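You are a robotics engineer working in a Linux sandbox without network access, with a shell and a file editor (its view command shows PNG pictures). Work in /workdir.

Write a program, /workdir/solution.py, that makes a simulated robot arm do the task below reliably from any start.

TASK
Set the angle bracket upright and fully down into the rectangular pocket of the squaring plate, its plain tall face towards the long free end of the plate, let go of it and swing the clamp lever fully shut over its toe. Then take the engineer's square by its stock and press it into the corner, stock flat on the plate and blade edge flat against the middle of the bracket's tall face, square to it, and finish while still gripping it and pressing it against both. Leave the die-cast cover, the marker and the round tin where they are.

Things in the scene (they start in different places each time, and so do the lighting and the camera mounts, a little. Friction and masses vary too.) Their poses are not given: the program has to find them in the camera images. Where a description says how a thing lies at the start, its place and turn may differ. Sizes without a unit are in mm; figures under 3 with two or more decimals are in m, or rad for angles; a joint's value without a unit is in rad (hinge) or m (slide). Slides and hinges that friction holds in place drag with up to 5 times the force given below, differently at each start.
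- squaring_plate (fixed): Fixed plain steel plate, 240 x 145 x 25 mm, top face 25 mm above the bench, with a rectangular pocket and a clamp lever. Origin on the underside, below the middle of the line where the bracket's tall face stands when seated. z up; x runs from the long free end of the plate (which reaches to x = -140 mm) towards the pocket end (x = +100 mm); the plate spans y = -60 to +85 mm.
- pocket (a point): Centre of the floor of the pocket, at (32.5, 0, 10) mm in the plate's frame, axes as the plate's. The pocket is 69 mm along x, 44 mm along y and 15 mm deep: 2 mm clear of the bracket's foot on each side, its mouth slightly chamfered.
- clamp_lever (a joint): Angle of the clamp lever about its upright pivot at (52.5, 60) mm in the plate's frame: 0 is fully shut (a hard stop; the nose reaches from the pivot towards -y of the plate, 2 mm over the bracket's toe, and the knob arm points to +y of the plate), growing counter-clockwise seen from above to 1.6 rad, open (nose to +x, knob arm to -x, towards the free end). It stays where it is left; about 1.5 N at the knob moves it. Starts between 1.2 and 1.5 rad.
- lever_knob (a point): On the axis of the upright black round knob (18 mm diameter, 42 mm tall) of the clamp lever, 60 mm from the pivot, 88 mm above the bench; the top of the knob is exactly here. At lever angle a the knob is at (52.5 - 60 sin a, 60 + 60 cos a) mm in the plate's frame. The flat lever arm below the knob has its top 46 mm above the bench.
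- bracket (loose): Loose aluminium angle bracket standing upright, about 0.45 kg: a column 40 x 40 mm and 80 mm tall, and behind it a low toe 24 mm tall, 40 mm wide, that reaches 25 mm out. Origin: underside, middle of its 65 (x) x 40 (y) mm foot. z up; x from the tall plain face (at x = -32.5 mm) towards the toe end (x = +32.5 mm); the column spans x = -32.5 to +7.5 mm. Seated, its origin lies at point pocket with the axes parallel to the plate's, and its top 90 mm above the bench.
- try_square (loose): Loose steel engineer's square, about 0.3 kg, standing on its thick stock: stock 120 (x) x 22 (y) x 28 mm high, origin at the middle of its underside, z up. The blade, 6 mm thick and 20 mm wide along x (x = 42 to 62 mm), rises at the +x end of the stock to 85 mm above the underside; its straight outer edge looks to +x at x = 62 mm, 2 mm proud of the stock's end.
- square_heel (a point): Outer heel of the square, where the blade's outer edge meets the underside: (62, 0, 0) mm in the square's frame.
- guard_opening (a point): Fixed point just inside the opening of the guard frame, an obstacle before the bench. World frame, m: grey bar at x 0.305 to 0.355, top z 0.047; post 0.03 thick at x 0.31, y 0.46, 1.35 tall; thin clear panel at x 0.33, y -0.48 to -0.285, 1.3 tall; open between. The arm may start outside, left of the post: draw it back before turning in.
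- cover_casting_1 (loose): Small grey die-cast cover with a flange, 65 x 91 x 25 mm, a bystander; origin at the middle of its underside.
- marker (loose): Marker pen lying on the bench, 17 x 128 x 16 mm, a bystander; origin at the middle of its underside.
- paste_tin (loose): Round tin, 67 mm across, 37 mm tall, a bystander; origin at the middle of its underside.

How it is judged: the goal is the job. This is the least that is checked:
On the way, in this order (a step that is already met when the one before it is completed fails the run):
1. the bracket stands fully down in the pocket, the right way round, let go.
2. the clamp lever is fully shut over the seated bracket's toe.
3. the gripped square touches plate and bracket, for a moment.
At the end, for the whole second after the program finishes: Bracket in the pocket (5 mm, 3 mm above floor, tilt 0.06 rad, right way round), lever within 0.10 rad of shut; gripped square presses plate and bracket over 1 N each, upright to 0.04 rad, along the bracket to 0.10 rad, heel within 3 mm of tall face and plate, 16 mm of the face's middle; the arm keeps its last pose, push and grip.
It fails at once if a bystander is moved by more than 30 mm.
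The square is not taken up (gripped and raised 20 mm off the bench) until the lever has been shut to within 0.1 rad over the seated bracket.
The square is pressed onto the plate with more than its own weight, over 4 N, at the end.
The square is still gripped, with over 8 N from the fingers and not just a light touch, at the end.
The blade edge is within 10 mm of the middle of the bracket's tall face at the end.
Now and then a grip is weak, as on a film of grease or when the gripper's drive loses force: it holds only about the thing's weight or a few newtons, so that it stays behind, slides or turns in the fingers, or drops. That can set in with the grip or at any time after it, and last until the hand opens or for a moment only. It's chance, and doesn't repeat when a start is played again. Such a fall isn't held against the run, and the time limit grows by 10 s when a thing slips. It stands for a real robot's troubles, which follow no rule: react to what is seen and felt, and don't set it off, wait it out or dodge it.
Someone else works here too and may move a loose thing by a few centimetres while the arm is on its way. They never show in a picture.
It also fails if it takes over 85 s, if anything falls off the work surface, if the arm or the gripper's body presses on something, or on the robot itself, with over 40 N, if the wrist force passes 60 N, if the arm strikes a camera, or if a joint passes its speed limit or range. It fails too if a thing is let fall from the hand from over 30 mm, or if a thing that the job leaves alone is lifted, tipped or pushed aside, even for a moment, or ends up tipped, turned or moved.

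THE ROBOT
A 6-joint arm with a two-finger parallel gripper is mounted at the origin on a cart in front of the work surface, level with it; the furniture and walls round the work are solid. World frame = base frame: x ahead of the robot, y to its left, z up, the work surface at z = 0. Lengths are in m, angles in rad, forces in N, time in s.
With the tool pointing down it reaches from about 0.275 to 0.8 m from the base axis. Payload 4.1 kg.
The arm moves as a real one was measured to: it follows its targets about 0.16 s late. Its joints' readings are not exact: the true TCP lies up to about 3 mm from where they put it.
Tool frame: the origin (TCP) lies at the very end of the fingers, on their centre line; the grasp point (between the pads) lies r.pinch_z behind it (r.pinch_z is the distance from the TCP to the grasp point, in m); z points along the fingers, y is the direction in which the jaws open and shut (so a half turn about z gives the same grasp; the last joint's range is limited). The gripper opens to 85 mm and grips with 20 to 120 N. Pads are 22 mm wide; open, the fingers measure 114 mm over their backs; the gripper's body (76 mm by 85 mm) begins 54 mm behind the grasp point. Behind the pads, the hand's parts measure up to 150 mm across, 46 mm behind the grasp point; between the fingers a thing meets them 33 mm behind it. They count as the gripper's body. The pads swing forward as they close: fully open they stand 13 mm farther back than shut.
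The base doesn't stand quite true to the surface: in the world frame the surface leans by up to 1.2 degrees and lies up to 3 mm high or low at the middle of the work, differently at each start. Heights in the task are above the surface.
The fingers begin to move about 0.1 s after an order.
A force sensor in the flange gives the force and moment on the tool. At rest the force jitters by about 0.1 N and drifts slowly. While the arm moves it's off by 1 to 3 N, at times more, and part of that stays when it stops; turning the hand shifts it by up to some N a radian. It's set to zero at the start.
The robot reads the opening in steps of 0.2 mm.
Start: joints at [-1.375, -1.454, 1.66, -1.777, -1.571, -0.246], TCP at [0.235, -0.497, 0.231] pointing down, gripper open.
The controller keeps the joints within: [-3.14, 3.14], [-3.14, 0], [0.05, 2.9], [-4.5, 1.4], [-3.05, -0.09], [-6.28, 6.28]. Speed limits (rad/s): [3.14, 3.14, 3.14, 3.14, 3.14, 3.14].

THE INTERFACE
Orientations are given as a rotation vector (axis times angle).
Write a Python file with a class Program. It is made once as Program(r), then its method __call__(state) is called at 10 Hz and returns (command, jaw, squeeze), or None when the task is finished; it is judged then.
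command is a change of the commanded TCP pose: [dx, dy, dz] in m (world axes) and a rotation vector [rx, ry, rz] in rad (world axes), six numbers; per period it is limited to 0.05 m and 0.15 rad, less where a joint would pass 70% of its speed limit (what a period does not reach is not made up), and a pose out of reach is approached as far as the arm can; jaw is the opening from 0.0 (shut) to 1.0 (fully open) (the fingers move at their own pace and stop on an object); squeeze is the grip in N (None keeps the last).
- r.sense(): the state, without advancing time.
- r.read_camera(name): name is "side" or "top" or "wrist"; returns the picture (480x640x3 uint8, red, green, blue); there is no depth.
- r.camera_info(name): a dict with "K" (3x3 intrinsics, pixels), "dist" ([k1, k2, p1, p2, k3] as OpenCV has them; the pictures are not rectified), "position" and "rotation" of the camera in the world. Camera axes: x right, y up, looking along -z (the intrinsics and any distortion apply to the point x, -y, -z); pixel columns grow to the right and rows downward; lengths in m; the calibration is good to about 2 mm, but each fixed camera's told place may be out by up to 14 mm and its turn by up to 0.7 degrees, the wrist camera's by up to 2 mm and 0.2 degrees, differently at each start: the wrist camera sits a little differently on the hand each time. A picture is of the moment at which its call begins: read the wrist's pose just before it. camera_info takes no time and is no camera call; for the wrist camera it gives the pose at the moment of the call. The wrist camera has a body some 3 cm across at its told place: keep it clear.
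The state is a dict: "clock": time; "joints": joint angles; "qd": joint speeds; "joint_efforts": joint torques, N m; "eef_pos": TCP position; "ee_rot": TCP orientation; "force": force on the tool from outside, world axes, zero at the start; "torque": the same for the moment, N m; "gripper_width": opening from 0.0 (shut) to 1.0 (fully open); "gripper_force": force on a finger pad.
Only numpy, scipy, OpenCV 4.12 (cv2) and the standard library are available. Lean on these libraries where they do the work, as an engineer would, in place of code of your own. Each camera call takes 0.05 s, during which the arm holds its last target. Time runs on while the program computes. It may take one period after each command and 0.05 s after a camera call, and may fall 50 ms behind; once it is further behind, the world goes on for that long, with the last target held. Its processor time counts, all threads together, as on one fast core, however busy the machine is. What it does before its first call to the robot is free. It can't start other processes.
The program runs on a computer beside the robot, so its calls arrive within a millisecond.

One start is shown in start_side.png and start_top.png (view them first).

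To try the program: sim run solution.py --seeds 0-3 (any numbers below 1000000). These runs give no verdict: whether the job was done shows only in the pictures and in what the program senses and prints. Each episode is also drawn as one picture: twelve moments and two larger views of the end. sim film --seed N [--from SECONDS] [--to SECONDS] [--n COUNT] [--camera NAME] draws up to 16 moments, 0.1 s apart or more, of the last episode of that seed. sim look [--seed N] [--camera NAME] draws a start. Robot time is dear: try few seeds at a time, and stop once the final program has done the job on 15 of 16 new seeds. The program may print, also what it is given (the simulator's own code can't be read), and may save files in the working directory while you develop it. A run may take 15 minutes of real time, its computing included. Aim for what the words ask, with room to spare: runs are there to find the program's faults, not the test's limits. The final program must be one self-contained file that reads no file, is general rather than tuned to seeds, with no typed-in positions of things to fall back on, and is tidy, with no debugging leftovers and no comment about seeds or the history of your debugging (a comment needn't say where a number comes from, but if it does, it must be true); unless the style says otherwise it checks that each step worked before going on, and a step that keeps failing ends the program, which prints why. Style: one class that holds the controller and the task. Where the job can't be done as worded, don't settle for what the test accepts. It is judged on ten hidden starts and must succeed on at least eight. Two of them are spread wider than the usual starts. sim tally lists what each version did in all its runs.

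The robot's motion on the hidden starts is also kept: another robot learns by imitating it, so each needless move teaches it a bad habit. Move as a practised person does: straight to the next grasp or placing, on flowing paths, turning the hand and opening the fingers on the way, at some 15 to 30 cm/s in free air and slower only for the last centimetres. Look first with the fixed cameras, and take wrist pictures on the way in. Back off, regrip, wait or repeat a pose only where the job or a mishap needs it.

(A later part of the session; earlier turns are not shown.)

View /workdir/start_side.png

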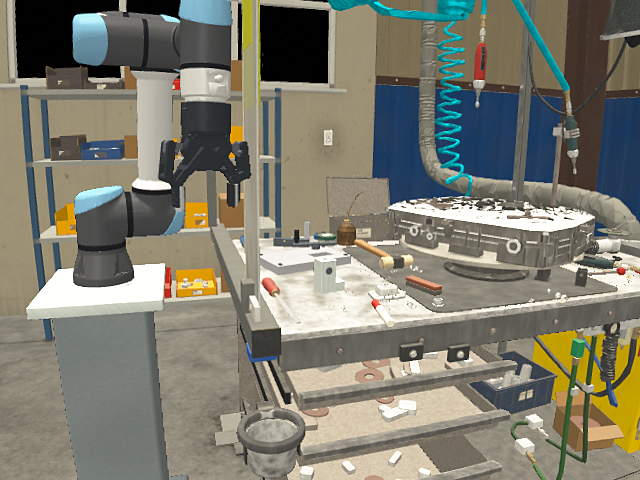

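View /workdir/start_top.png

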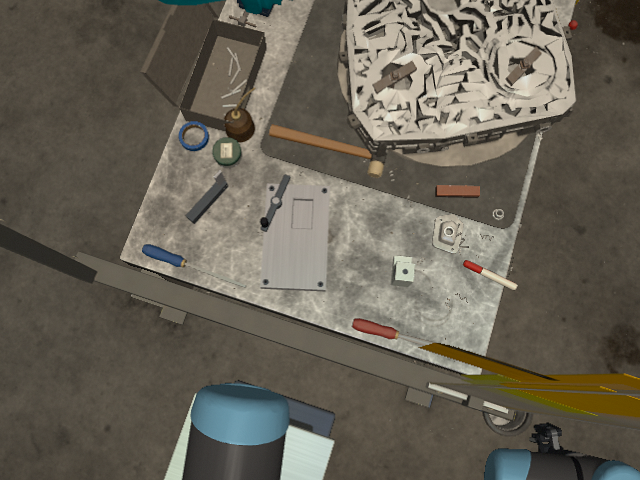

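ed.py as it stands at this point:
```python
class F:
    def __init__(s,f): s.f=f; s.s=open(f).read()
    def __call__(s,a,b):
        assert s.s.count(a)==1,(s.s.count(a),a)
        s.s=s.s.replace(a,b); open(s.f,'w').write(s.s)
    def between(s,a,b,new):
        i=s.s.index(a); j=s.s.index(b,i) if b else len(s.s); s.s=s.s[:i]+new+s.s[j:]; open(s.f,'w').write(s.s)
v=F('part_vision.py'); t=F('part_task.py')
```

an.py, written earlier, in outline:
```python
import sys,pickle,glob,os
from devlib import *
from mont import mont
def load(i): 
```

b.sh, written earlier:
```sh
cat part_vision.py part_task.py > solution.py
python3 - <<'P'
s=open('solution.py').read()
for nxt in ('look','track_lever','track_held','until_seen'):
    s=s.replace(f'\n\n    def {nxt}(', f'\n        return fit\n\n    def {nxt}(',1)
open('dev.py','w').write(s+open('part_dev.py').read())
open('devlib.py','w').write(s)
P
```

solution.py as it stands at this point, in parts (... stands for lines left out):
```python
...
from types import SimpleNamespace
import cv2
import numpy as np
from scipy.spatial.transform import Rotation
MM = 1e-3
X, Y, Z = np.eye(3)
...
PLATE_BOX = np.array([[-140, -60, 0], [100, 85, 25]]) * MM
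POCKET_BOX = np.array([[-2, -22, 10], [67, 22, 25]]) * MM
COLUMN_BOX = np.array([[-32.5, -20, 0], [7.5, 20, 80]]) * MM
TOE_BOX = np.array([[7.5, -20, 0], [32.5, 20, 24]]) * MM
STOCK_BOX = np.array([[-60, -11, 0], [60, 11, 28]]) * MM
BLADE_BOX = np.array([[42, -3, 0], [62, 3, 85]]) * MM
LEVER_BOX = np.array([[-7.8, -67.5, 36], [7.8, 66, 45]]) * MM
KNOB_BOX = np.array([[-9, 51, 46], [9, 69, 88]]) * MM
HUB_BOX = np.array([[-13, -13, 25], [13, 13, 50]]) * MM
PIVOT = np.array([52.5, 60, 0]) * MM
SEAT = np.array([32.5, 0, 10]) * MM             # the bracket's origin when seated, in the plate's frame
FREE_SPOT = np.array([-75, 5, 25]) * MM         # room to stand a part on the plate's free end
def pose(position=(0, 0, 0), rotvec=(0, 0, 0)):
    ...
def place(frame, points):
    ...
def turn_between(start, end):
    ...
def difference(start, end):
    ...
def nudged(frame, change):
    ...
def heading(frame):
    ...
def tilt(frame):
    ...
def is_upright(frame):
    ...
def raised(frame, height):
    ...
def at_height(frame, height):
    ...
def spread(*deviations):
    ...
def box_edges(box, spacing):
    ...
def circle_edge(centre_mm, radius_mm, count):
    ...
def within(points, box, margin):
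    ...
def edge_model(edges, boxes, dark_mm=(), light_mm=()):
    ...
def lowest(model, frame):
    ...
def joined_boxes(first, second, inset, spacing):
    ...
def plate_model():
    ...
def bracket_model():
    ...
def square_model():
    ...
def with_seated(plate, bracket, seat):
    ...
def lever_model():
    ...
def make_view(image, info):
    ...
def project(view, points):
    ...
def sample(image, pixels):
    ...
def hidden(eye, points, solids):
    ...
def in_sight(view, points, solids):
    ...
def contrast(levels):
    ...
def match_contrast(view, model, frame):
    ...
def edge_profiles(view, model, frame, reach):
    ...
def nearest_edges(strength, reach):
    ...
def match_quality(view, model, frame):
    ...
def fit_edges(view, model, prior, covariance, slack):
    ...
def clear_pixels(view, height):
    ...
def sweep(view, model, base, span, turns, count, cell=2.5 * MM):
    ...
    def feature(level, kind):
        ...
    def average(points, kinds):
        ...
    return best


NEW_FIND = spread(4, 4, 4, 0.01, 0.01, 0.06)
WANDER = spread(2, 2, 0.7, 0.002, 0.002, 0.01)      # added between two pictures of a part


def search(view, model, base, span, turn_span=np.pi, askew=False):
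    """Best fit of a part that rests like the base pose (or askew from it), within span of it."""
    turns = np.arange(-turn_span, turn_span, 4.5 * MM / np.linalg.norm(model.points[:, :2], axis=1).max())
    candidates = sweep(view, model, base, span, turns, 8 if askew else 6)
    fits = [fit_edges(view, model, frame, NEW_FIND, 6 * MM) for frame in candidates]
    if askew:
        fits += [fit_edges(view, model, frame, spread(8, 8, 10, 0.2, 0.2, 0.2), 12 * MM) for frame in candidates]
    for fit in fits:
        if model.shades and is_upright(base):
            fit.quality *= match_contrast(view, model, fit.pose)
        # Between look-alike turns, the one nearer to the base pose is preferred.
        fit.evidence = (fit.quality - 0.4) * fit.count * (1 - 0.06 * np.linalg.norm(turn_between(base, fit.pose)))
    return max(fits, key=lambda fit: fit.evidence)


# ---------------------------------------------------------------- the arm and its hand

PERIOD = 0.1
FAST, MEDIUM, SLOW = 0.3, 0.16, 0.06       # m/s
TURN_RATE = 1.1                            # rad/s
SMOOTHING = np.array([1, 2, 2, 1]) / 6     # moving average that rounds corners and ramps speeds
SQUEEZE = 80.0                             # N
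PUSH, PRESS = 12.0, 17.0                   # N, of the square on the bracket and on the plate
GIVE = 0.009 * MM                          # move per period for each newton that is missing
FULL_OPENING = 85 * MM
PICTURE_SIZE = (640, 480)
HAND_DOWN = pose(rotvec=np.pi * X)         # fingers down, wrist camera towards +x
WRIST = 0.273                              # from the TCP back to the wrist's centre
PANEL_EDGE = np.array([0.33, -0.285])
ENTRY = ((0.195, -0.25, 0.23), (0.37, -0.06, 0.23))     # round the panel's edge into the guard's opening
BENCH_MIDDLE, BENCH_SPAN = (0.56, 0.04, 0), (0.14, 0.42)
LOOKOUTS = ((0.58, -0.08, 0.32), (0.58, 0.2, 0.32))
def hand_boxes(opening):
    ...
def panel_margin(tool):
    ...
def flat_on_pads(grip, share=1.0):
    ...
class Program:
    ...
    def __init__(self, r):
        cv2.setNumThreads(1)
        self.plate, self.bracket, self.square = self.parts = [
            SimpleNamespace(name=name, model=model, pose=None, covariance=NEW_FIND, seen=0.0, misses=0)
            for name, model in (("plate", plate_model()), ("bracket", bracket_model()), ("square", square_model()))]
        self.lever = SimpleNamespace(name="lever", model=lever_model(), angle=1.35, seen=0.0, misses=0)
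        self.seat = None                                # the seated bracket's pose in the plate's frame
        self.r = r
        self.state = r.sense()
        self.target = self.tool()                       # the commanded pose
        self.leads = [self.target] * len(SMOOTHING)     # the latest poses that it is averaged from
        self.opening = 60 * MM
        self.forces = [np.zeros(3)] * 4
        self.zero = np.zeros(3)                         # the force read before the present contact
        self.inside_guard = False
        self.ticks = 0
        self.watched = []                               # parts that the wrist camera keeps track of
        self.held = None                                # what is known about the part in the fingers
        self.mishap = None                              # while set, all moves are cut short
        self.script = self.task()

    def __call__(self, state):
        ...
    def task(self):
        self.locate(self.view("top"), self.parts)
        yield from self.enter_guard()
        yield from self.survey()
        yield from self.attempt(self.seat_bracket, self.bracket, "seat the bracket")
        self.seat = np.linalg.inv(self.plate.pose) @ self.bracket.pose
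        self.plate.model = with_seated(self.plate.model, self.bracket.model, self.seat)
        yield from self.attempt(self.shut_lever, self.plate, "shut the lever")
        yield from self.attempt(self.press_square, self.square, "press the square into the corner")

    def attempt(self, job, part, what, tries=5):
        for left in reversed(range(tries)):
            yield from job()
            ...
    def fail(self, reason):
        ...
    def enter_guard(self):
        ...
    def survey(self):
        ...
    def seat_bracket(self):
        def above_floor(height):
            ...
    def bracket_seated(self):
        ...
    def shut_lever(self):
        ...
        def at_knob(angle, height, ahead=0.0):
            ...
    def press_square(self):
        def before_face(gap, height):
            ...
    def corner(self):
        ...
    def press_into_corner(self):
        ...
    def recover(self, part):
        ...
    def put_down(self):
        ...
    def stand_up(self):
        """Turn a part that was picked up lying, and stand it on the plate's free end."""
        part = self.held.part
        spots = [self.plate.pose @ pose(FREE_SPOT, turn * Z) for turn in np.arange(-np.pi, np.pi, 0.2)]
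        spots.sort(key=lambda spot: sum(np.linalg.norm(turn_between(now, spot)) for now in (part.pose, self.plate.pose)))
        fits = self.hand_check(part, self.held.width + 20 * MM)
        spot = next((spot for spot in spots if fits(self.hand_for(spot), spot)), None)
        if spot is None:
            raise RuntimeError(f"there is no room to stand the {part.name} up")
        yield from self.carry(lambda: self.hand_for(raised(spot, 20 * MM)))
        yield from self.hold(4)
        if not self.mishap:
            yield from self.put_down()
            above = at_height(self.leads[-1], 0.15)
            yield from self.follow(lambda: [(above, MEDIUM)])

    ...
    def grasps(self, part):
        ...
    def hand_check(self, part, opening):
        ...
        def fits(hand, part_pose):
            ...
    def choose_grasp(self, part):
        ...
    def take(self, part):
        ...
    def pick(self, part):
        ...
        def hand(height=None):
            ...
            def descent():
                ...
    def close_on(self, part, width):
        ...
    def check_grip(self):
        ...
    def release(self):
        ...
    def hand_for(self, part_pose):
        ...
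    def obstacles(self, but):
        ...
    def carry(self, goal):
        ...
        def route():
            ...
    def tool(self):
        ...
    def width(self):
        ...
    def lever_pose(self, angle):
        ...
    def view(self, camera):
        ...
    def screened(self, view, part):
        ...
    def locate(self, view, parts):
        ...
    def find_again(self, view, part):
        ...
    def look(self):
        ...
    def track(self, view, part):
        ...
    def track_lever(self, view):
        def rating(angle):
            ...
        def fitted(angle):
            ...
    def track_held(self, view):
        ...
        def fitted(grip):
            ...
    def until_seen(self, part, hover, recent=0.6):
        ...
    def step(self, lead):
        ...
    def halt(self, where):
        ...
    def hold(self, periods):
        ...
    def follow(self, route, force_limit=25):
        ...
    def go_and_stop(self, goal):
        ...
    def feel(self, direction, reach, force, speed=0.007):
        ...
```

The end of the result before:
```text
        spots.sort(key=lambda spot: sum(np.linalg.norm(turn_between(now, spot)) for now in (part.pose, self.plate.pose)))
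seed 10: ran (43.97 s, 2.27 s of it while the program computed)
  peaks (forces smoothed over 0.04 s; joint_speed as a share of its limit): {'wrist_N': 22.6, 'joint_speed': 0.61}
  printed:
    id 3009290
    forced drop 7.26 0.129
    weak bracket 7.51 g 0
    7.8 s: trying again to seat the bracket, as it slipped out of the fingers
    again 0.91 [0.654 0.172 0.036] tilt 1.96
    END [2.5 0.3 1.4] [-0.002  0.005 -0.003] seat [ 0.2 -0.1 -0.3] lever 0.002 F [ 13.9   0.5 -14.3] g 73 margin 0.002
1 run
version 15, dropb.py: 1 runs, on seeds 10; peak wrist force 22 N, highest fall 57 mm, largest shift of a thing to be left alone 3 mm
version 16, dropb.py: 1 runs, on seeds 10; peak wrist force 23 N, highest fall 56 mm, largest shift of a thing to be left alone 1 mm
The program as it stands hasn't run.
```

```bash
cd /workdir && python3 - <<'E'
from ed import *
t("""        spots.sort(key=lambda spot: sum(np.linalg.norm(turn_between(now, spot)) for now in (part.pose, self.plate.pose)))
""","""        spots.sort(key=lambda spot: np.linalg.norm(turn_between(part.pose, spot))
                   + np.linalg.norm(turn_between(self.plate.pose, spot)))
""")
E
sh b.sh; sed 's/@WHO@/square/' part_drop.py | cat dev.py - > drops.py; sim run drops.py --seeds 19 | grep -v drawn; sim run dev.py --seeds 200-203 | grep -v drawn
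```

```text
seed 19: ran (38.22 s, 1.67 s of it while the program computed)
  peaks (forces smoothed over 0.04 s; joint_speed as a share of its limit): {'wrist_N': 21.06, 'joint_speed': 0.41}
  printed:
    id 2622790
    18.7 s: trying again to press the square into the corner, as the square is not where it was
    again 0.89 [ 0.57  -0.132 -0.003] tilt 0.01
    forced drop 25.93 -0.089
    weak square 26.18 g 0
    26.4 s: trying again to press the square into the corner, as it slipped out of the fingers
    again 0.92 [0.494 0.089 0.024] tilt 0.01
    END [ 3.5 -0.   2.9] [ 0.001 -0.002  0.001] seat [-0.1 -0.1 -0.1] lever 0.004 F [ 13.7   2.3 -15.9] g 83 margin 0.085
1 run
seed 200: ran (29.23 s, 0.63 s of it while the program computed)
  peaks (forces smoothed over 0.04 s; joint_speed as a share of its limit): {'wrist_N': 20.71, 'joint_speed': 0.46}
  printed:
    id 2601739
    19.6 s: trying again to press the square into the corner, as the grip is weak
    weak square 19.63 g 19
    moved square 19.73 g 17
    END [0.9 0.1 1.3] [-0.     0.004  0.   ] seat [-0.   0.1  0.3] lever 0.002 F [ 11.3   0.6 -15.8] g 83 margin 0.012
seed 201: ran (26.71 s, 0.41 s of it while the program computed)
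  peaks (forces smoothed over 0.04 s; joint_speed as a share of its limit): {'wrist_N': 23.56, 'joint_speed': 0.35}
  printed:
    id 2473145
    moved bracket 7.36 g 86
    END [ 3.3 -0.2  0.7] [-0.001  0.001  0.   ] seat [-0.1 -0.  -0. ] lever 0.002 F [ 14.1  -2.2 -14.6] g 74 margin 0.009
seed 202: ran (24.22 s, 0.62 s of it while the program computed)
  peaks (forces smoothed over 0.04 s; joint_speed as a share of its limit): {'wrist_N': 26.2, 'joint_speed': 0.33}
  printed:
    id 2980611
    END [ 2.3 -0.   1. ] [-0.001  0.002 -0.   ] seat [ 0.4  0.  -0.2] lever 0.002 F [ 14.8   1.7 -15.1] g 83 margin 0.013
seed 203: ran (26.87 s, 0.53 s of it while the program computed)
  peaks (forces smoothed over 0.04 s; joint_speed as a share of its limit): {'wrist_N': 23.69, 'joint_speed': 0.49}; upsets: ['bracket was moved 23 mm at 3.5 s']
  printed:
    id 2519601
    END [2.6 0.2 1.5] [-0.001  0.006 -0.001] seat [-0.2  0.   0. ] lever 0.0 F [ 13.4  -1.7 -15.2] g 73 margin 0.002
4 run
```

```bash
cd /workdir && python3 an.py fits 2622790 14 19.5; python3 an.py pics 2622790 15 19 9
```

View /workdir/m.png

```text
14.59 plate         q0.80 n41 [576.1 112.8  -0.4   0.5  -0.1 -12.3]
14.59 lever         q0.72 n20 [640.4 160.2   0.2   0.5  -0.1 -12.2]
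14.84 plate         q0.80 n41 [575.7 112.9   0.2   0.5  -0.1 -12.3]
14.84 lever         q0.66 n21 [640.1 160.3   0.8   0.5  -0.1 -12.1]
15.09 plate         q0.78 n47 [575.8 112.9   0.7   0.5  -0.2 -12.3]
15.09 lever         q0.65 n21 [640.2 160.2   1.4   0.5  -0.2 -12.1]
16.14 square        q0.13 n52 [ 586.7 -117.5   -2.0    0.1   -0.0  -23.2]
16.39 square        q0.42 n76 [ 571.8 -133.5   -1.7    0.1   -0.1  -25.4]
16.69 square        q0.35 n72 [ 571.6 -132.8   -1.8    0.1   -0.0  -21.2]
16.94 square        q0.51 n83 [ 553.5 -124.5   -0.2   -0.1   -0.2  -23.6]
17.19 square        q0.52 n74 [ 588.8 -140.0   -1.1    0.4    0.1  -24.0]
17.44 square        q0.52 n74 [ 588.9 -140.0   -0.8    0.5    0.1  -24.0]
17.69 square        q0.52 n74 [ 588.9 -140.0   -0.9    0.5    0.1  -24.0]
17.94 square        q0.52 n74 [ 588.9 -140.0   -1.0    0.5    0.1  -24.0]
18.19 square        q0.52 n74 [ 588.9 -140.0   -0.9    0.4    0.1  -23.9]
18.44 square        q0.51 n74 [ 588.9 -140.0   -1.0    0.4    0.1  -24.0]
18.69 square        q0.52 n74 [ 588.9 -140.0   -0.9    0.5    0.1  -24.0]
18.94 square        q0.52 n74 [ 588.9 -140.0   -0.9    0.4    0.1  -24.0]
```

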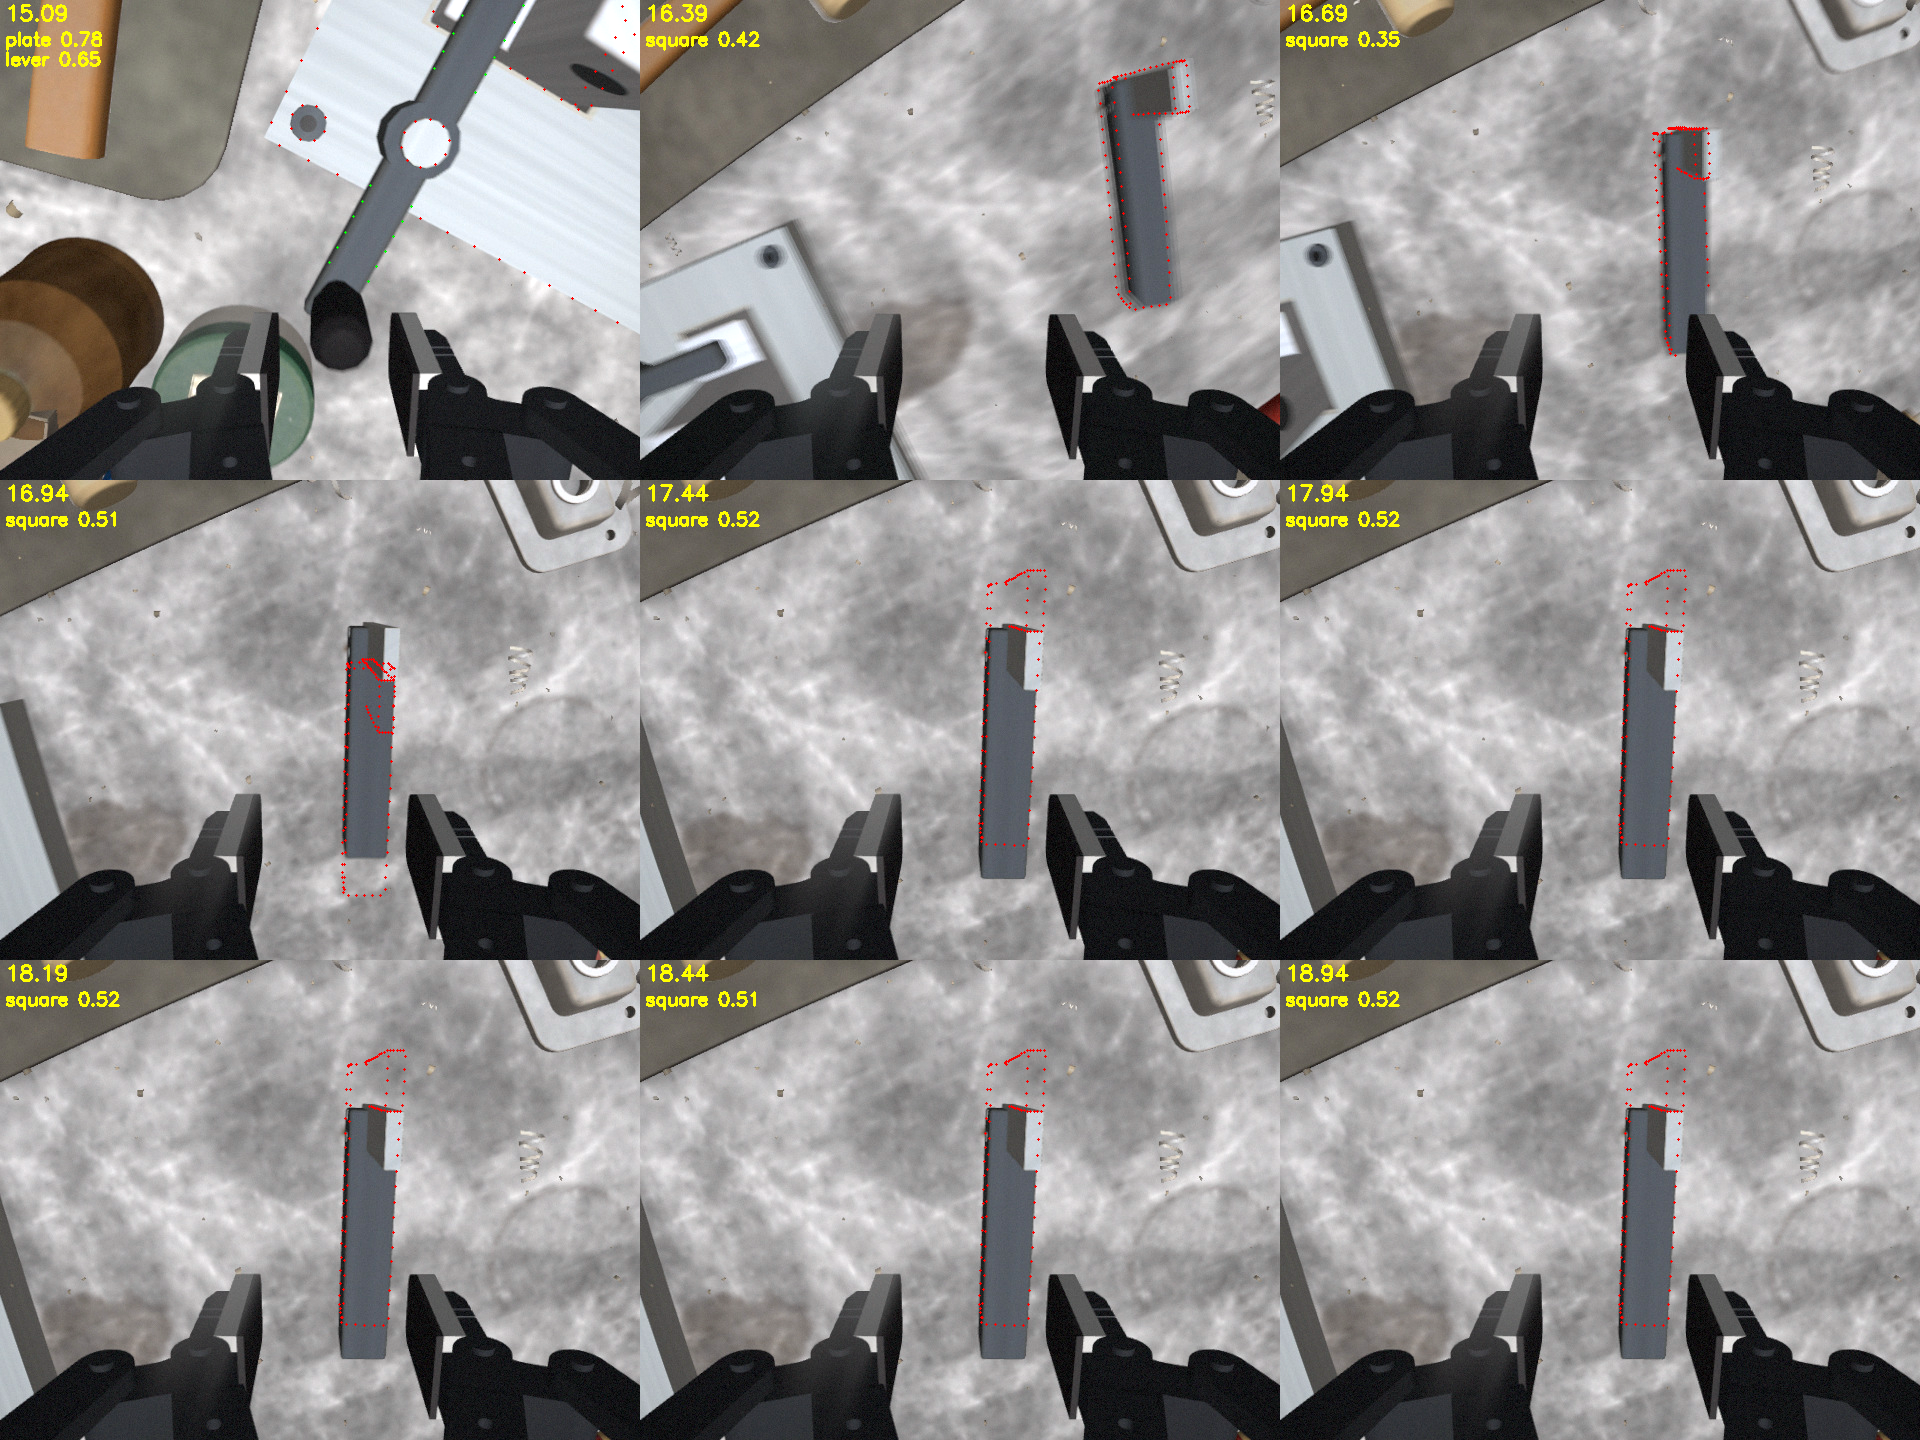

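```bash
cd /workdir && python3 - <<'E'
from ed import *
t.between('''def search(view''','''# ---------------------------------------------------------------- the arm''','''def search(view, model, base, span, turn_span=np.pi, askew=False):
    """Best fit of a part that rests like the base pose (or askew from it), within span of it."""
    def fitted(frame, covariance=NEW_FIND, slack=6 * MM):
        fit = fit_edges(view, model, frame, covariance, slack)
        if model.shades and is_upright(base):
            fit.quality *= match_contrast(view, model, fit.pose)
        # Between look-alike turns, the one nearer to the base pose is preferred.
        fit.evidence = (fit.quality - 0.4) * fit.count * (1 - 0.06 * np.linalg.norm(turn_between(base, fit.pose)))
        return fit

    turns = np.arange(-turn_span, turn_span, 4.5 * MM / np.linalg.norm(model.points[:, :2], axis=1).max())
    candidates = sweep(view, model, base, span, turns, 8 if askew else 5)
    fits = [fitted(frame) for frame in candidates]
    if askew:
        fits += [fitted(frame, spread(8, 8, 10, 0.2, 0.2, 0.2), 12 * MM) for frame in candidates]
    best = max(fits, key=lambda fit: fit.evidence)
    if best.quality < 0.7 and not askew:        # long edges match just as well when shifted along themselves
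        fits += [fitted(best.pose @ pose(shift * MM * X)) for shift in (-24, -16, -8, 8, 16, 24)]
    return max(fits, key=lambda fit: fit.evidence)


''')
E
sh b.sh; python3 reg.py | grep -E "X|^\["; python3 reg.py top
```

```text
2519601 plate X0.90/17 0.77/34 0.51/71 0.62/92 0.66/89 0.74/67 0.75/61 0.75/59 0.08s
2621697 square 0.78/57 0.87/76 0.78/84 0.86/70 0.84/68 0.89/67 0.89/66 0.89/56 X0.49/49 X0.58/41 0.11s
2622790 plate X0.76/20 X0.72/28 0.47/55 0.54/83 0.49/108 0.53/79 0.77/86 0.77/70 0.07s
2630510 square 0.80/71 0.85/79 0.86/80 0.87/80 0.87/79 0.87/77 0.85/75 X0.45/59 0.11s
2680513 square 0.84/81 0.90/69 0.75/84 0.85/84 0.82/69 0.86/68 0.93/61 0.53/56 X0.47/50 0.13s
2731610 square 0.90/78 0.89/69 0.87/68 0.86/67 0.94/61 0.94/54 X0.61/43 0.11s
2970599 square 0.76/39 0.83/67 0.77/85 0.87/86 0.87/84 0.86/67 0.86/66 0.92/58 0.51/54 X0.46/48 0.13s
[(('bracket', np.True_, False), 4), (('bracket', np.True_, True), 155), (('plate', np.False_, False), 1), (('plate', np.False_, True), 2), (('plate', np.True_, False), 11), (('plate', np.True_, True), 130), (('square', np.False_, False), 6), (('square', np.True_, False), 24), (('square', np.True_, True), 215)]
2 p q0.70 n177 0.58  0.04 @ 0.3 | b q0.93 n74 0.51  0.30 @-0.0 | s q0.89 n83 0.62 -0.13 @-0.3 | 0.41
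3 p q0.70 n178 0.53  0.01 @ 0.0 | b q0.92 n75 0.51  0.16 @-0.4 | s q0.85 n83 0.55 -0.18 @ 0.1 | 0.41
4 p q0.67 n179 0.55 -0.02 @-0.1 | b q0.87 n73 0.62  0.26 @ 0.1 | s q0.82 n83 0.49 -0.30 @-0.4 | 0.42
5 p q0.75 n175 0.58  0.13 @-0.0 | b q0.87 n72 0.56  0.31 @ 0.3 | s q0.88 n83 0.58 -0.18 @-0.1 | 0.39
6 p q0.74 n178 0.57  0.01 @-0.0 | b q0.83 n75 0.53 -0.24 @ 0.7 | s q0.87 n83 0.54  0.35 @-0.1 | 0.4
7 p q0.68 n178 0.56 -0.05 @-0.3 | b q0.86 n74 0.54 -0.19 @-0.3 | s q0.78 n82 0.54  0.26 @-0.1 | 0.42
8 p q0.73 n167 0.58 -0.02 @ 0.1 | b q0.89 n74 0.62 -0.15 @ 0.5 | s q0.93 n79 0.51  0.18 @-0.6 | 0.39
9 p q0.72 n177 0.59  0.03 @-0.0 | b q0.89 n74 0.52 -0.20 @-0.6 | s q0.82 n83 0.60  0.27 @-0.1 | 0.39
10 p q0.73 n177 0.60 -0.00 @-0.2 | b q0.87 n74 0.57  0.24 @ 0.0 | s q0.74 n84 0.50 -0.22 @ 0.1 | 0.39
11 p q0.73 n177 0.55  0.06 @-0.0 | b q0.88 n74 0.50 -0.13 @-0.4 | s q0.93 n80 0.49  0.35 @-0.5 | 0.39
12 p q0.78 n177 0.57  0.02 @-0.0 | b q0.87 n74 0.51 -0.16 @-0.1 | s q0.89 n82 0.57  0.20 @-0.1 | 0.38
13 p q0.75 n177 0.60  0.03 @-0.0 | b q0.80 n72 0.54  0.38 @ 0.6 | s q0.76 n82 0.60 -0.21 @ 0.4 | 0.39
14 p q0.74 n176 0.56  0.07 @-0.1 | b q0.76 n73 0.62 -0.10 @ 0.3 | s q0.85 n82 0.51  0.39 @ 0.1 | 0.39
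15 p q0.74 n176 0.60  0.01 @ 0.2 | b q0.88 n74 0.56  0.20 @-0.1 | s q0.87 n85 0.56 -0.24 @-0.4 | 0.39
16 p q0.74 n177 0.58  0.01 @-0.3 | b q0.88 n73 0.56  0.34 @ 0.3 | s q0.78 n82 0.50 -0.26 @ 0.5 | 0.39
17 p q0.67 n179 0.54  0.01 @-0.3 | b q0.86 n74 0.55 -0.14 @ 0.5 | s q0.88 n80 0.48  0.23 @-0.5 | 0.41
18 p q0.71 n175 0.58  0.07 @-0.1 | b q0.89 n74 0.61 -0.20 @ 0.5 | s q0.87 n83 0.55  0.32 @-0.2 | 0.39
19 p q0.74 n175 0.59  0.13 @-0.2 | b q0.90 n73 0.58  0.32 @ 0.1 | s q0.82 n83 0.58 -0.12 @-0.4 | 0.38
20 p q0.72 n177 0.60 -0.02 @-0.1 | b q0.73 n73 0.58  0.20 @ 0.2 | s q0.92 n83 0.61 -0.16 @-0.1 | 0.39
21 p q0.38 n161 0.52 -0.16 @-0.0 | b q0.45 n82 0.44 -0.04 @ 2.1 | s q0.65 n83 0.53 -0.20 @ 0.1 | 0.47
22 p q0.72 n168 0.57 -0.05 @ 0.1 | b q0.90 n75 0.50 -0.31 @ 0.3 | s q0.91 n82 0.54  0.17 @-0.3 | 0.41
23 p q0.70 n177 0.57  0.00 @-0.0 | b q0.80 n75 0.53 -0.32 @ 0.3 | s q0.91 n82 0.57  0.31 @ 0.2 | 0.42
24 p q0.68 n179 0.53  0.00 @-0.1 | b q0.85 n74 0.50 -0.15 @ 0.0 | s q0.88 n83 0.52  0.38 @-0.0 | 0.39
25 p q0.61 n168 0.56 -0.03 @ 0.1 | b q0.86 n74 0.47 -0.19 @-0.0 | s q0.86 n82 0.58  0.22 @-0.5 | 0.39
2621697 p q0.78 n176 0.59  0.03 @ 0.0 | b q0.84 n73 0.53 -0.34 @-0.4 | s q0.79 n82 0.50  0.22 @ 0.2 | 0.37
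3105201 p q0.69 n179 0.55 -0.02 @-0.1 | b q0.90 n72 0.48  0.28 @-0.4 | s q0.83 n82 0.52 -0.22 @ 0.3 | 0.39
2519601 p q0.74 n178 0.55  0.02 @-0.1 | b q0.88 n73 0.56  0.23 @ 0.1 | s q0.82 n82 0.53 -0.24 @ 0.1 | 0.38
2630510 p q0.66 n177 0.55  0.03 @-0.1 | b q0.92 n76 0.63  0.31 @-0.5 | s q0.79 n83 0.53 -0.18 @ 0.3 | 0.39
2402265 p q0.69 n175 0.60 -0.00 @-0.3 | b q0.88 n74 0.47  0.17 @-0.0 | s q0.83 n83 0.55 -0.13 @ 0.3 | 0.39
2987040 p q0.69 n166 0.61 -0.00 @ 0.2 | b q0.83 n72 0.58  0.34 @ 0.7 | s q0.90 n83 0.62 -0.13 @-0.3 | 0.4
2774747 p q0.68 n167 0.58 -0.08 @ 0.2 | b q0.81 n74 0.49 -0.26 @-0.3 | s q0.85 n83 0.57  0.19 @-0.7 | 0.4
2517763 p q0.74 n175 0.60  0.04 @-0.2 | b q0.87 n74 0.53 -0.21 @ 0.1 | s q0.83 n81 0.53  0.33 @ 0.4 | 0.38
2407000 p q0.75 n177 0.57 -0.03 @-0.1 | b q0.89 n74 0.49  0.32 @ 0.1 | s q0.93 n84 0.58 -0.18 @-0.4 | 0.38
2970599 p q0.62 n166 0.62  0.00 @ 0.3 | b q0.84 n74 0.50 -0.27 @-0.3 | s q0.77 n82 0.54  0.26 @ 0.2 | 0.4
2731610 p q0.69 n168 0.54 -0.03 @ 0.2 | b q0.88 n75 0.55 -0.26 @ 0.7 | s q0.87 n82 0.52  0.20 @-0.2 | 0.4
2473145 p q0.70 n176 0.56  0.03 @ 0.0 | b q0.91 n74 0.54  0.35 @-0.0 | s q0.83 n83 0.52 -0.23 @-0.2 | 0.37
2601739 p q0.66 n178 0.55  0.00 @-0.2 | b q0.87 n73 0.58  0.28 @ 0.2 | s q0.82 n82 0.53 -0.27 @ 0.4 | 0.4
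2980611 p q0.68 n178 0.57 -0.01 @-0.2 | b q0.88 n74 0.49 -0.14 @ 0.1 | s q0.77 n82 0.56  0.17 @ 0.3 | 0.39
2780625 p q0.71 n178 0.53  0.04 @ 0.2 | b q0.86 n73 0.62 -0.17 @ 0.3 | s q0.82 n82 0.52  0.37 @ 0.1 | 0.38
3004849 p q0.60 n177 0.58  0.03 @ 0.2 | b q0.86 n62 0.60 -0.18 @-0.2 | s q0.89 n80 0.54  0.27 @-0.5 | 0.4
```

```bash
cd /workdir && sim run dev.py --seeds 204-209 | grep -v drawn
```

```text
seed 204: ran (25.85 s, 0.5 s of it while the program computed)
  peaks (forces smoothed over 0.04 s; joint_speed as a share of its limit): {'wrist_N': 21.9, 'joint_speed': 0.35}
  printed:
    id 2648034
    END [2.8 0.  1.2] [0.    0.002 0.   ] seat [-0.1  0.1 -0.1] lever 0.001 F [ 14.4   0.7 -14.3] g 83 margin 0.048
seed 205: ran (24.4 s, 0.6 s of it while the program computed)
  peaks (forces smoothed over 0.04 s; joint_speed as a share of its limit): {'wrist_N': 26.17, 'joint_speed': 0.32}; upsets: ['bracket was moved 21 mm at 3.0 s']
  printed:
    id 2569539
    END [3.5 0.1 2.3] [ 0.    -0.006 -0.   ] seat [-0.2  0.1 -0.4] lever 0.0 F [ 13.5  -0.7 -14. ] g 84 margin 0.009
seed 206: ran (27.84 s, 0.89 s of it while the program computed)
  peaks (forces smoothed over 0.04 s; joint_speed as a share of its limit): {'wrist_N': 18.09, 'joint_speed': 0.41}; upsets: ['bracket was moved 22 mm at 3.8 s']
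  printed:
    id 2609032
    END [2.4 0.4 1. ] [-0.004  0.002  0.002] seat [ 0.1  0.  -0. ] lever 0.0 F [ 13.3  -3.  -14.7] g 73 margin 0.009
seed 207: ran (25.38 s, 0.58 s of it while the program computed)
  peaks (forces smoothed over 0.04 s; joint_speed as a share of its limit): {'wrist_N': 22.4, 'joint_speed': 0.36}; upsets: ['bracket was moved 16 mm at 2.5 s']
  printed:
    id 2729613
    END [ 2.4 -0.1  1. ] [-0.    -0.002 -0.   ] seat [ 1.1  0.3 -0. ] lever -0.0 F [ 14.2  -0.8 -14.1] g 84 margin -0.008
seed 208: ran (26.4 s, 0.45 s of it while the program computed)
  peaks (forces smoothed over 0.04 s; joint_speed as a share of its limit): {'wrist_N': 21.9, 'joint_speed': 0.38}
  printed:
    id 3071637
    END [ 3.  -0.1  0.3] [-0.001  0.    -0.   ] seat [ 1.2  0.2 -0. ] lever 0.004 F [ 14.8  -0.2 -14.2] g 84 margin -0.009
seed 209: ran (31.97 s, 0.67 s of it while the program computed)
  peaks (forces smoothed over 0.04 s; joint_speed as a share of its limit): {'wrist_N': 25.93, 'joint_speed': 0.34}
  printed:
    id 2837565
    6.2 s: trying again to seat the bracket, as the grip is weak
    weak bracket 6.22 g 20
    21.0 s: trying again to press the square into the corner, as the grip is weak
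    weak square 20.96 g 33
    END [ 3.  -0.1  0.8] [-0.     0.001 -0.   ] seat [0.9 0.2 0.2] lever 0.002 F [ 13.9  -1.8 -15.3] g 84 margin 0.02
6 run
```

```bash
cd /workdir && python3 - <<'E'
from an import *
for i in ('2648034','2609032'):
    L,V=load(i); prev=None; o=[]
    for a,b in zip(L,L[1:]):
        w=b['where']; dt=b['st']['clock']-a['st']['clock']; sp=np.linalg.norm(b['st']['eef_pos']-a['st']['eef_pos'])/dt*100
        if w!=prev: o.append(f"\n{b['st']['clock']:.1f} {w}:"); prev=w
        o.append(f'{sp:.0f}')
    print(*o)
E
ls -t *.png | head; ls -t */*.png 2>/dev/null| head -3
```

```text

0.6 enter_guard/follow: 0 4 11 20 26 29 30 30 30 29 27 27 28 29 30 30 
2.2 seat_bracket/take/pick/follow: 30 30 29 29 29 30 30 30 30 30 30 30 30 30 25 25 24 24 21 16 12 10 10 11 12 10 
5.1 seat_bracket/take/pick/hold: 8 6 4 
5.5 seat_bracket/take/pick/close_on/hold: 2 1 0 0 
5.9 seat_bracket/carry/follow: 0 0 1 4 9 13 15 16 14 13 16 18 20 20 19 18 18 19 20 20 19 17 12 11 
8.9 seat_bracket/follow: 12 12 10 7 5 4 
9.6 seat_bracket/feel: 3 3 2 1 1 1 1 
10.5 seat_bracket/release/hold: 0 0 0 
10.8 seat_bracket/follow: 0 0 2 5 
11.3 shut_lever/follow: 9 11 9 8 10 12 12 10 7 6 7 7 6 5 6 8 9 9 9 9 
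13.6 shut_lever/feel: 9 8 7 5 3 2 1 1 1 1 
14.6 shut_lever/follow: 0 0 1 2 4 
15.2 press_square/take/pick/follow: 7 9 11 14 21 27 29 30 30 30 30 30 25 24 22 18 13 10 10 11 12 12 13 12 11 
18.0 press_square/take/pick/hold: 8 6 4 
18.4 press_square/take/pick/close_on/hold: 3 1 0 0 
18.8 press_square/carry/follow: 0 0 1 5 9 12 12 14 17 19 20 20 20 20 
20.6 press_square/follow: 18 14 9 5 4 
21.2 press_square/press_into_corner/feel: 4 4 3 2 1 1 
21.9 press_square/press_into_corner/hold: 0 0 0 0 0 0 0 0 0 0 0 0 0 0 0 0 0 0 0 0 
24.4 : 0

0.4 enter_guard/follow: 0 4 11 20 26 29 30 30 30 29 27 27 28 29 30 30 
2.0 seat_bracket/take/pick/follow: 30 30 29 29 29 30 30 30 30 30 30 30 30 30 25 25 24 23 19 
4.1 seat_bracket/take/pick/until_seen/follow: 14 11 
4.3 seat_bracket/take/pick/follow: 9 8 8 8 10 11 10 
5.2 seat_bracket/take/pick/hold: 8 6 4 
5.6 seat_bracket/take/pick/close_on/hold: 2 1 0 0 
6.0 seat_bracket/carry/follow: 0 0 1 4 9 13 15 16 14 13 14 17 20 20 20 20 20 15 17 15 17 15 17 13 16 18 14 11 12 
10.0 seat_bracket/follow: 12 11 8 5 4 4 
10.7 seat_bracket/feel: 3 3 2 1 1 1 1 
11.6 seat_bracket/release/hold: 0 0 0 
11.9 seat_bracket/follow: 0 0 2 5 
12.4 shut_lever/follow: 9 11 10 8 9 12 12 10 7 6 7 7 7 6 6 8 9 9 9 9 
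14.7 shut_lever/feel: 9 9 8 6 3 2 1 1 1 
15.6 shut_lever/follow: 0 0 1 2 5 
16.2 press_square/take/pick/follow: 7 9 11 14 21 26 29 30 30 30 25 25 19 20 18 15 
18.2 press_square/take/pick/until_seen/follow: 9 8 
18.4 press_square/take/pick/follow: 8 6 5 7 10 12 13 12 10 
19.5 press_square/take/pick/hold: 7 5 3 
19.9 press_square/take/pick/close_on/hold: 2 1 0 1 
20.3 press_square/carry/follow: 0 0 1 4 9 12 12 13 16 19 20 20 20 20 20 
22.2 press_square/follow: 19 16 11 7 5 4 
22.9 press_square/press_into_corner/feel: 4 3 2 1 1 1 1 1 
23.9 press_square/press_into_corner/hold: 0 0 0 0 0 0 0 0 0 0 0 0 0 0 0 0 0 0 0 0 
26.4 : 0
m.png
m1.png
m2.png
start_side.png
start_top.png
pics/film_73_209.png
pics/film_73_208.png
pics/film_73_207.png
```

```bash
cd /workdir && python3 - <<'E'
from ed import *
t("""        cv2.setNumThreads(1)
""","""        cv2.setNumThreads(1)
        # seen: when the wrist camera last had the part (0 until then); misses: pictures since that failed to show it.
""")
t("""        yield from self.attempt(self.press_square, self.square, "press the square into the corner")
""","""        yield from self.attempt(self.press_square, self.square, "press the square into the corner")
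        push, _, press = (self.zero - self.forces[-1]) @ self.plate.pose[:3, :3] * [1, 1, -1]
        print(f"Done: lever at {self.lever.angle:.2f} rad, square gripped with {self.state['gripper_force']:.0f} N, "
              f"pressing the bracket with {push:.0f} N and the plate with {press:.0f} N")
""")
E
sh b.sh; awk 'length>120{print FNR": "length}' solution.py
python3 - <<'E'
import re,ast
s=open('/workdir/solution.py').read()
T=ast.parse(s)
names=[n.name for n in ast.walk(T) if isinstance(n,ast.FunctionDef)]+[x.id for n in T.body if isinstance(n,ast.Assign) for tg in n.targets for x in ast.walk(tg) if isinstance(x,ast.Name)]
print('unused',[n for n in names if len(re.findall(r'\b'+n+r'\b',s))<2])
print(re.findall(r'.*(?:seed|open\(|pickle|debug).*',s))
E
md5sum solution.py; sim run solution.py --seeds 300-305
```

```text
unused ['__init__', '__call__']
[]
fca85add8d1c7c69a5fd5cce26eeb935  solution.py
seed 300: ran (24.95 s, 0.5 s of it while the program computed)
  peaks (forces smoothed over 0.04 s; joint_speed as a share of its limit): {'wrist_N': 24.38, 'joint_speed': 0.32}; upsets: ['bracket was moved 15 mm at 3.0 s']
  printed:
    Done: lever at 0.00 rad, square gripped with 84 N, pressing the bracket with 14 N and the plate with 15 N
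seed 301: ran (25.86 s, 0.46 s of it while the program computed)
  peaks (forces smoothed over 0.04 s; joint_speed as a share of its limit): {'wrist_N': 24.73, 'joint_speed': 0.47}; upsets: ['bracket was moved 23 mm at 3.2 s']
  printed:
    Done: lever at 0.00 rad, square gripped with 84 N, pressing the bracket with 14 N and the plate with 15 N
seed 302: ran (27.6 s, 0.35 s of it while the program computed)
  peaks (forces smoothed over 0.04 s; joint_speed as a share of its limit): {'wrist_N': 27.4, 'joint_speed': 0.32}; upsets: ['bracket was moved 35 mm at 2.7 s']
  printed:
    5.3 s: trying again to seat the bracket, as the grip is weak
    Done: lever at -0.00 rad, square gripped with 85 N, pressing the bracket with 14 N and the plate with 15 N
seed 303: ran (24.97 s, 0.62 s of it while the program computed)
  peaks (forces smoothed over 0.04 s; joint_speed as a share of its limit): {'wrist_N': 21.53, 'joint_speed': 0.39}
  printed:
    Done: lever at 0.00 rad, square gripped with 85 N, pressing the bracket with 15 N and the plate with 14 N
seed 304: ran (25.16 s, 0.36 s of it while the program computed)
  peaks (forces smoothed over 0.04 s; joint_speed as a share of its limit): {'wrist_N': 25.95, 'joint_speed': 0.43}
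  printed:
    Done: lever at 0.00 rad, square gripped with 80 N, pressing the bracket with 14 N and the plate with 15 N
seed 305: ran (26.68 s, 0.28 s of it while the program computed)
  peaks (forces smoothed over 0.04 s; joint_speed as a share of its limit): {'wrist_N': 28.63, 'joint_speed': 0.46}; upsets: ['bracket was moved 32 mm at 3.3 s']
  printed:
    Done: lever at 0.00 rad, square gripped with 84 N, pressing the bracket with 13 N and the plate with 15 N
seed 300 drawn, picture: /workdir/pics/film_79_300.png
seed 301 drawn, picture: /workdir/pics/film_79_301.png
seed 302 drawn, picture: /workdir/pics/film_79_302.png
seed 303 drawn, picture: /workdir/pics/film_79_303.png
seed 304 drawn, picture: /workdir/pics/film_79_304.png
seed 305 drawn, picture: /workdir/pics/film_79_305.png
6 run
```

View /workdir/pics/film_79_302.png

```bash
cd /workdir && sim run solution.py --seeds 306-310
```

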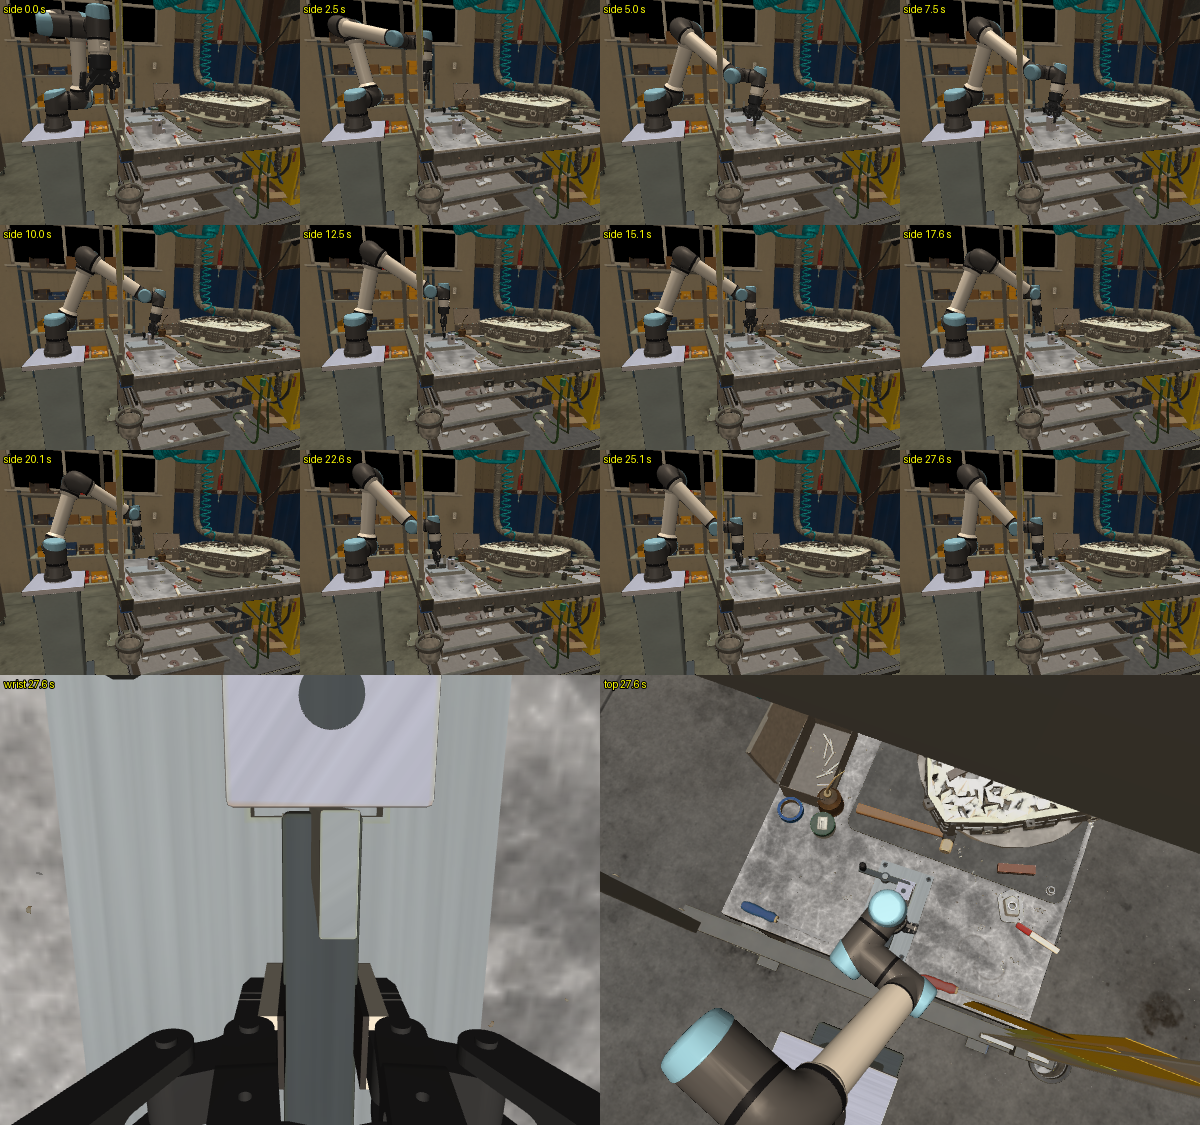

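```text
seed 306: ran (24.93 s, 0.33 s of it while the program computed)
  peaks (forces smoothed over 0.04 s; joint_speed as a share of its limit): {'wrist_N': 21.88, 'joint_speed': 0.33}; upsets: ['bracket was moved 31 mm at 2.6 s']
  printed:
    Done: lever at 0.00 rad, square gripped with 84 N, pressing the bracket with 14 N and the plate with 14 N
seed 307: ran (6.6 s, 0.65 s of it while the program computed)
  peaks (forces smoothed over 0.04 s; joint_speed as a share of its limit): {'wrist_N': 1.18, 'joint_speed': 0.32}
  printed:
    Stopped at 5.2 s: cannot find the bracket
seed 308: ran (25.64 s, 0.74 s of it while the program computed)
  peaks (forces smoothed over 0.04 s; joint_speed as a share of its limit): {'wrist_N': 25.39, 'joint_speed': 0.38}; upsets: ['bracket was moved 21 mm at 3.0 s']
  printed:
    Done: lever at 0.00 rad, square gripped with 84 N, pressing the bracket with 14 N and the plate with 15 N
seed 309: ran (33.56 s, 1.16 s of it while the program computed)
  peaks (forces smoothed over 0.04 s; joint_speed as a share of its limit): {'wrist_N': 26.65, 'joint_speed': 0.47}
  printed:
    8.0 s: trying again to seat the bracket, as the bracket is not where it was
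    Done: lever at 0.00 rad, square gripped with 79 N, pressing the bracket with 14 N and the plate with 14 N
seed 310: ran (24.81 s, 0.61 s of it while the program computed)
  peaks (forces smoothed over 0.04 s; joint_speed as a share of its limit): {'wrist_N': 18.77, 'joint_speed': 0.36}
  printed:
    Done: lever at -0.00 rad, square gripped with 84 N, pressing the bracket with 15 N and the plate with 15 N
seed 306 drawn, picture: /workdir/pics/film_84_306.png
seed 307 drawn, picture: /workdir/pics/film_84_307.png
seed 308 drawn, picture: /workdir/pics/film_84_308.png
seed 309 drawn, picture: /workdir/pics/film_84_309.png
seed 310 drawn, picture: /workdir/pics/film_84_310.png
5 run
```

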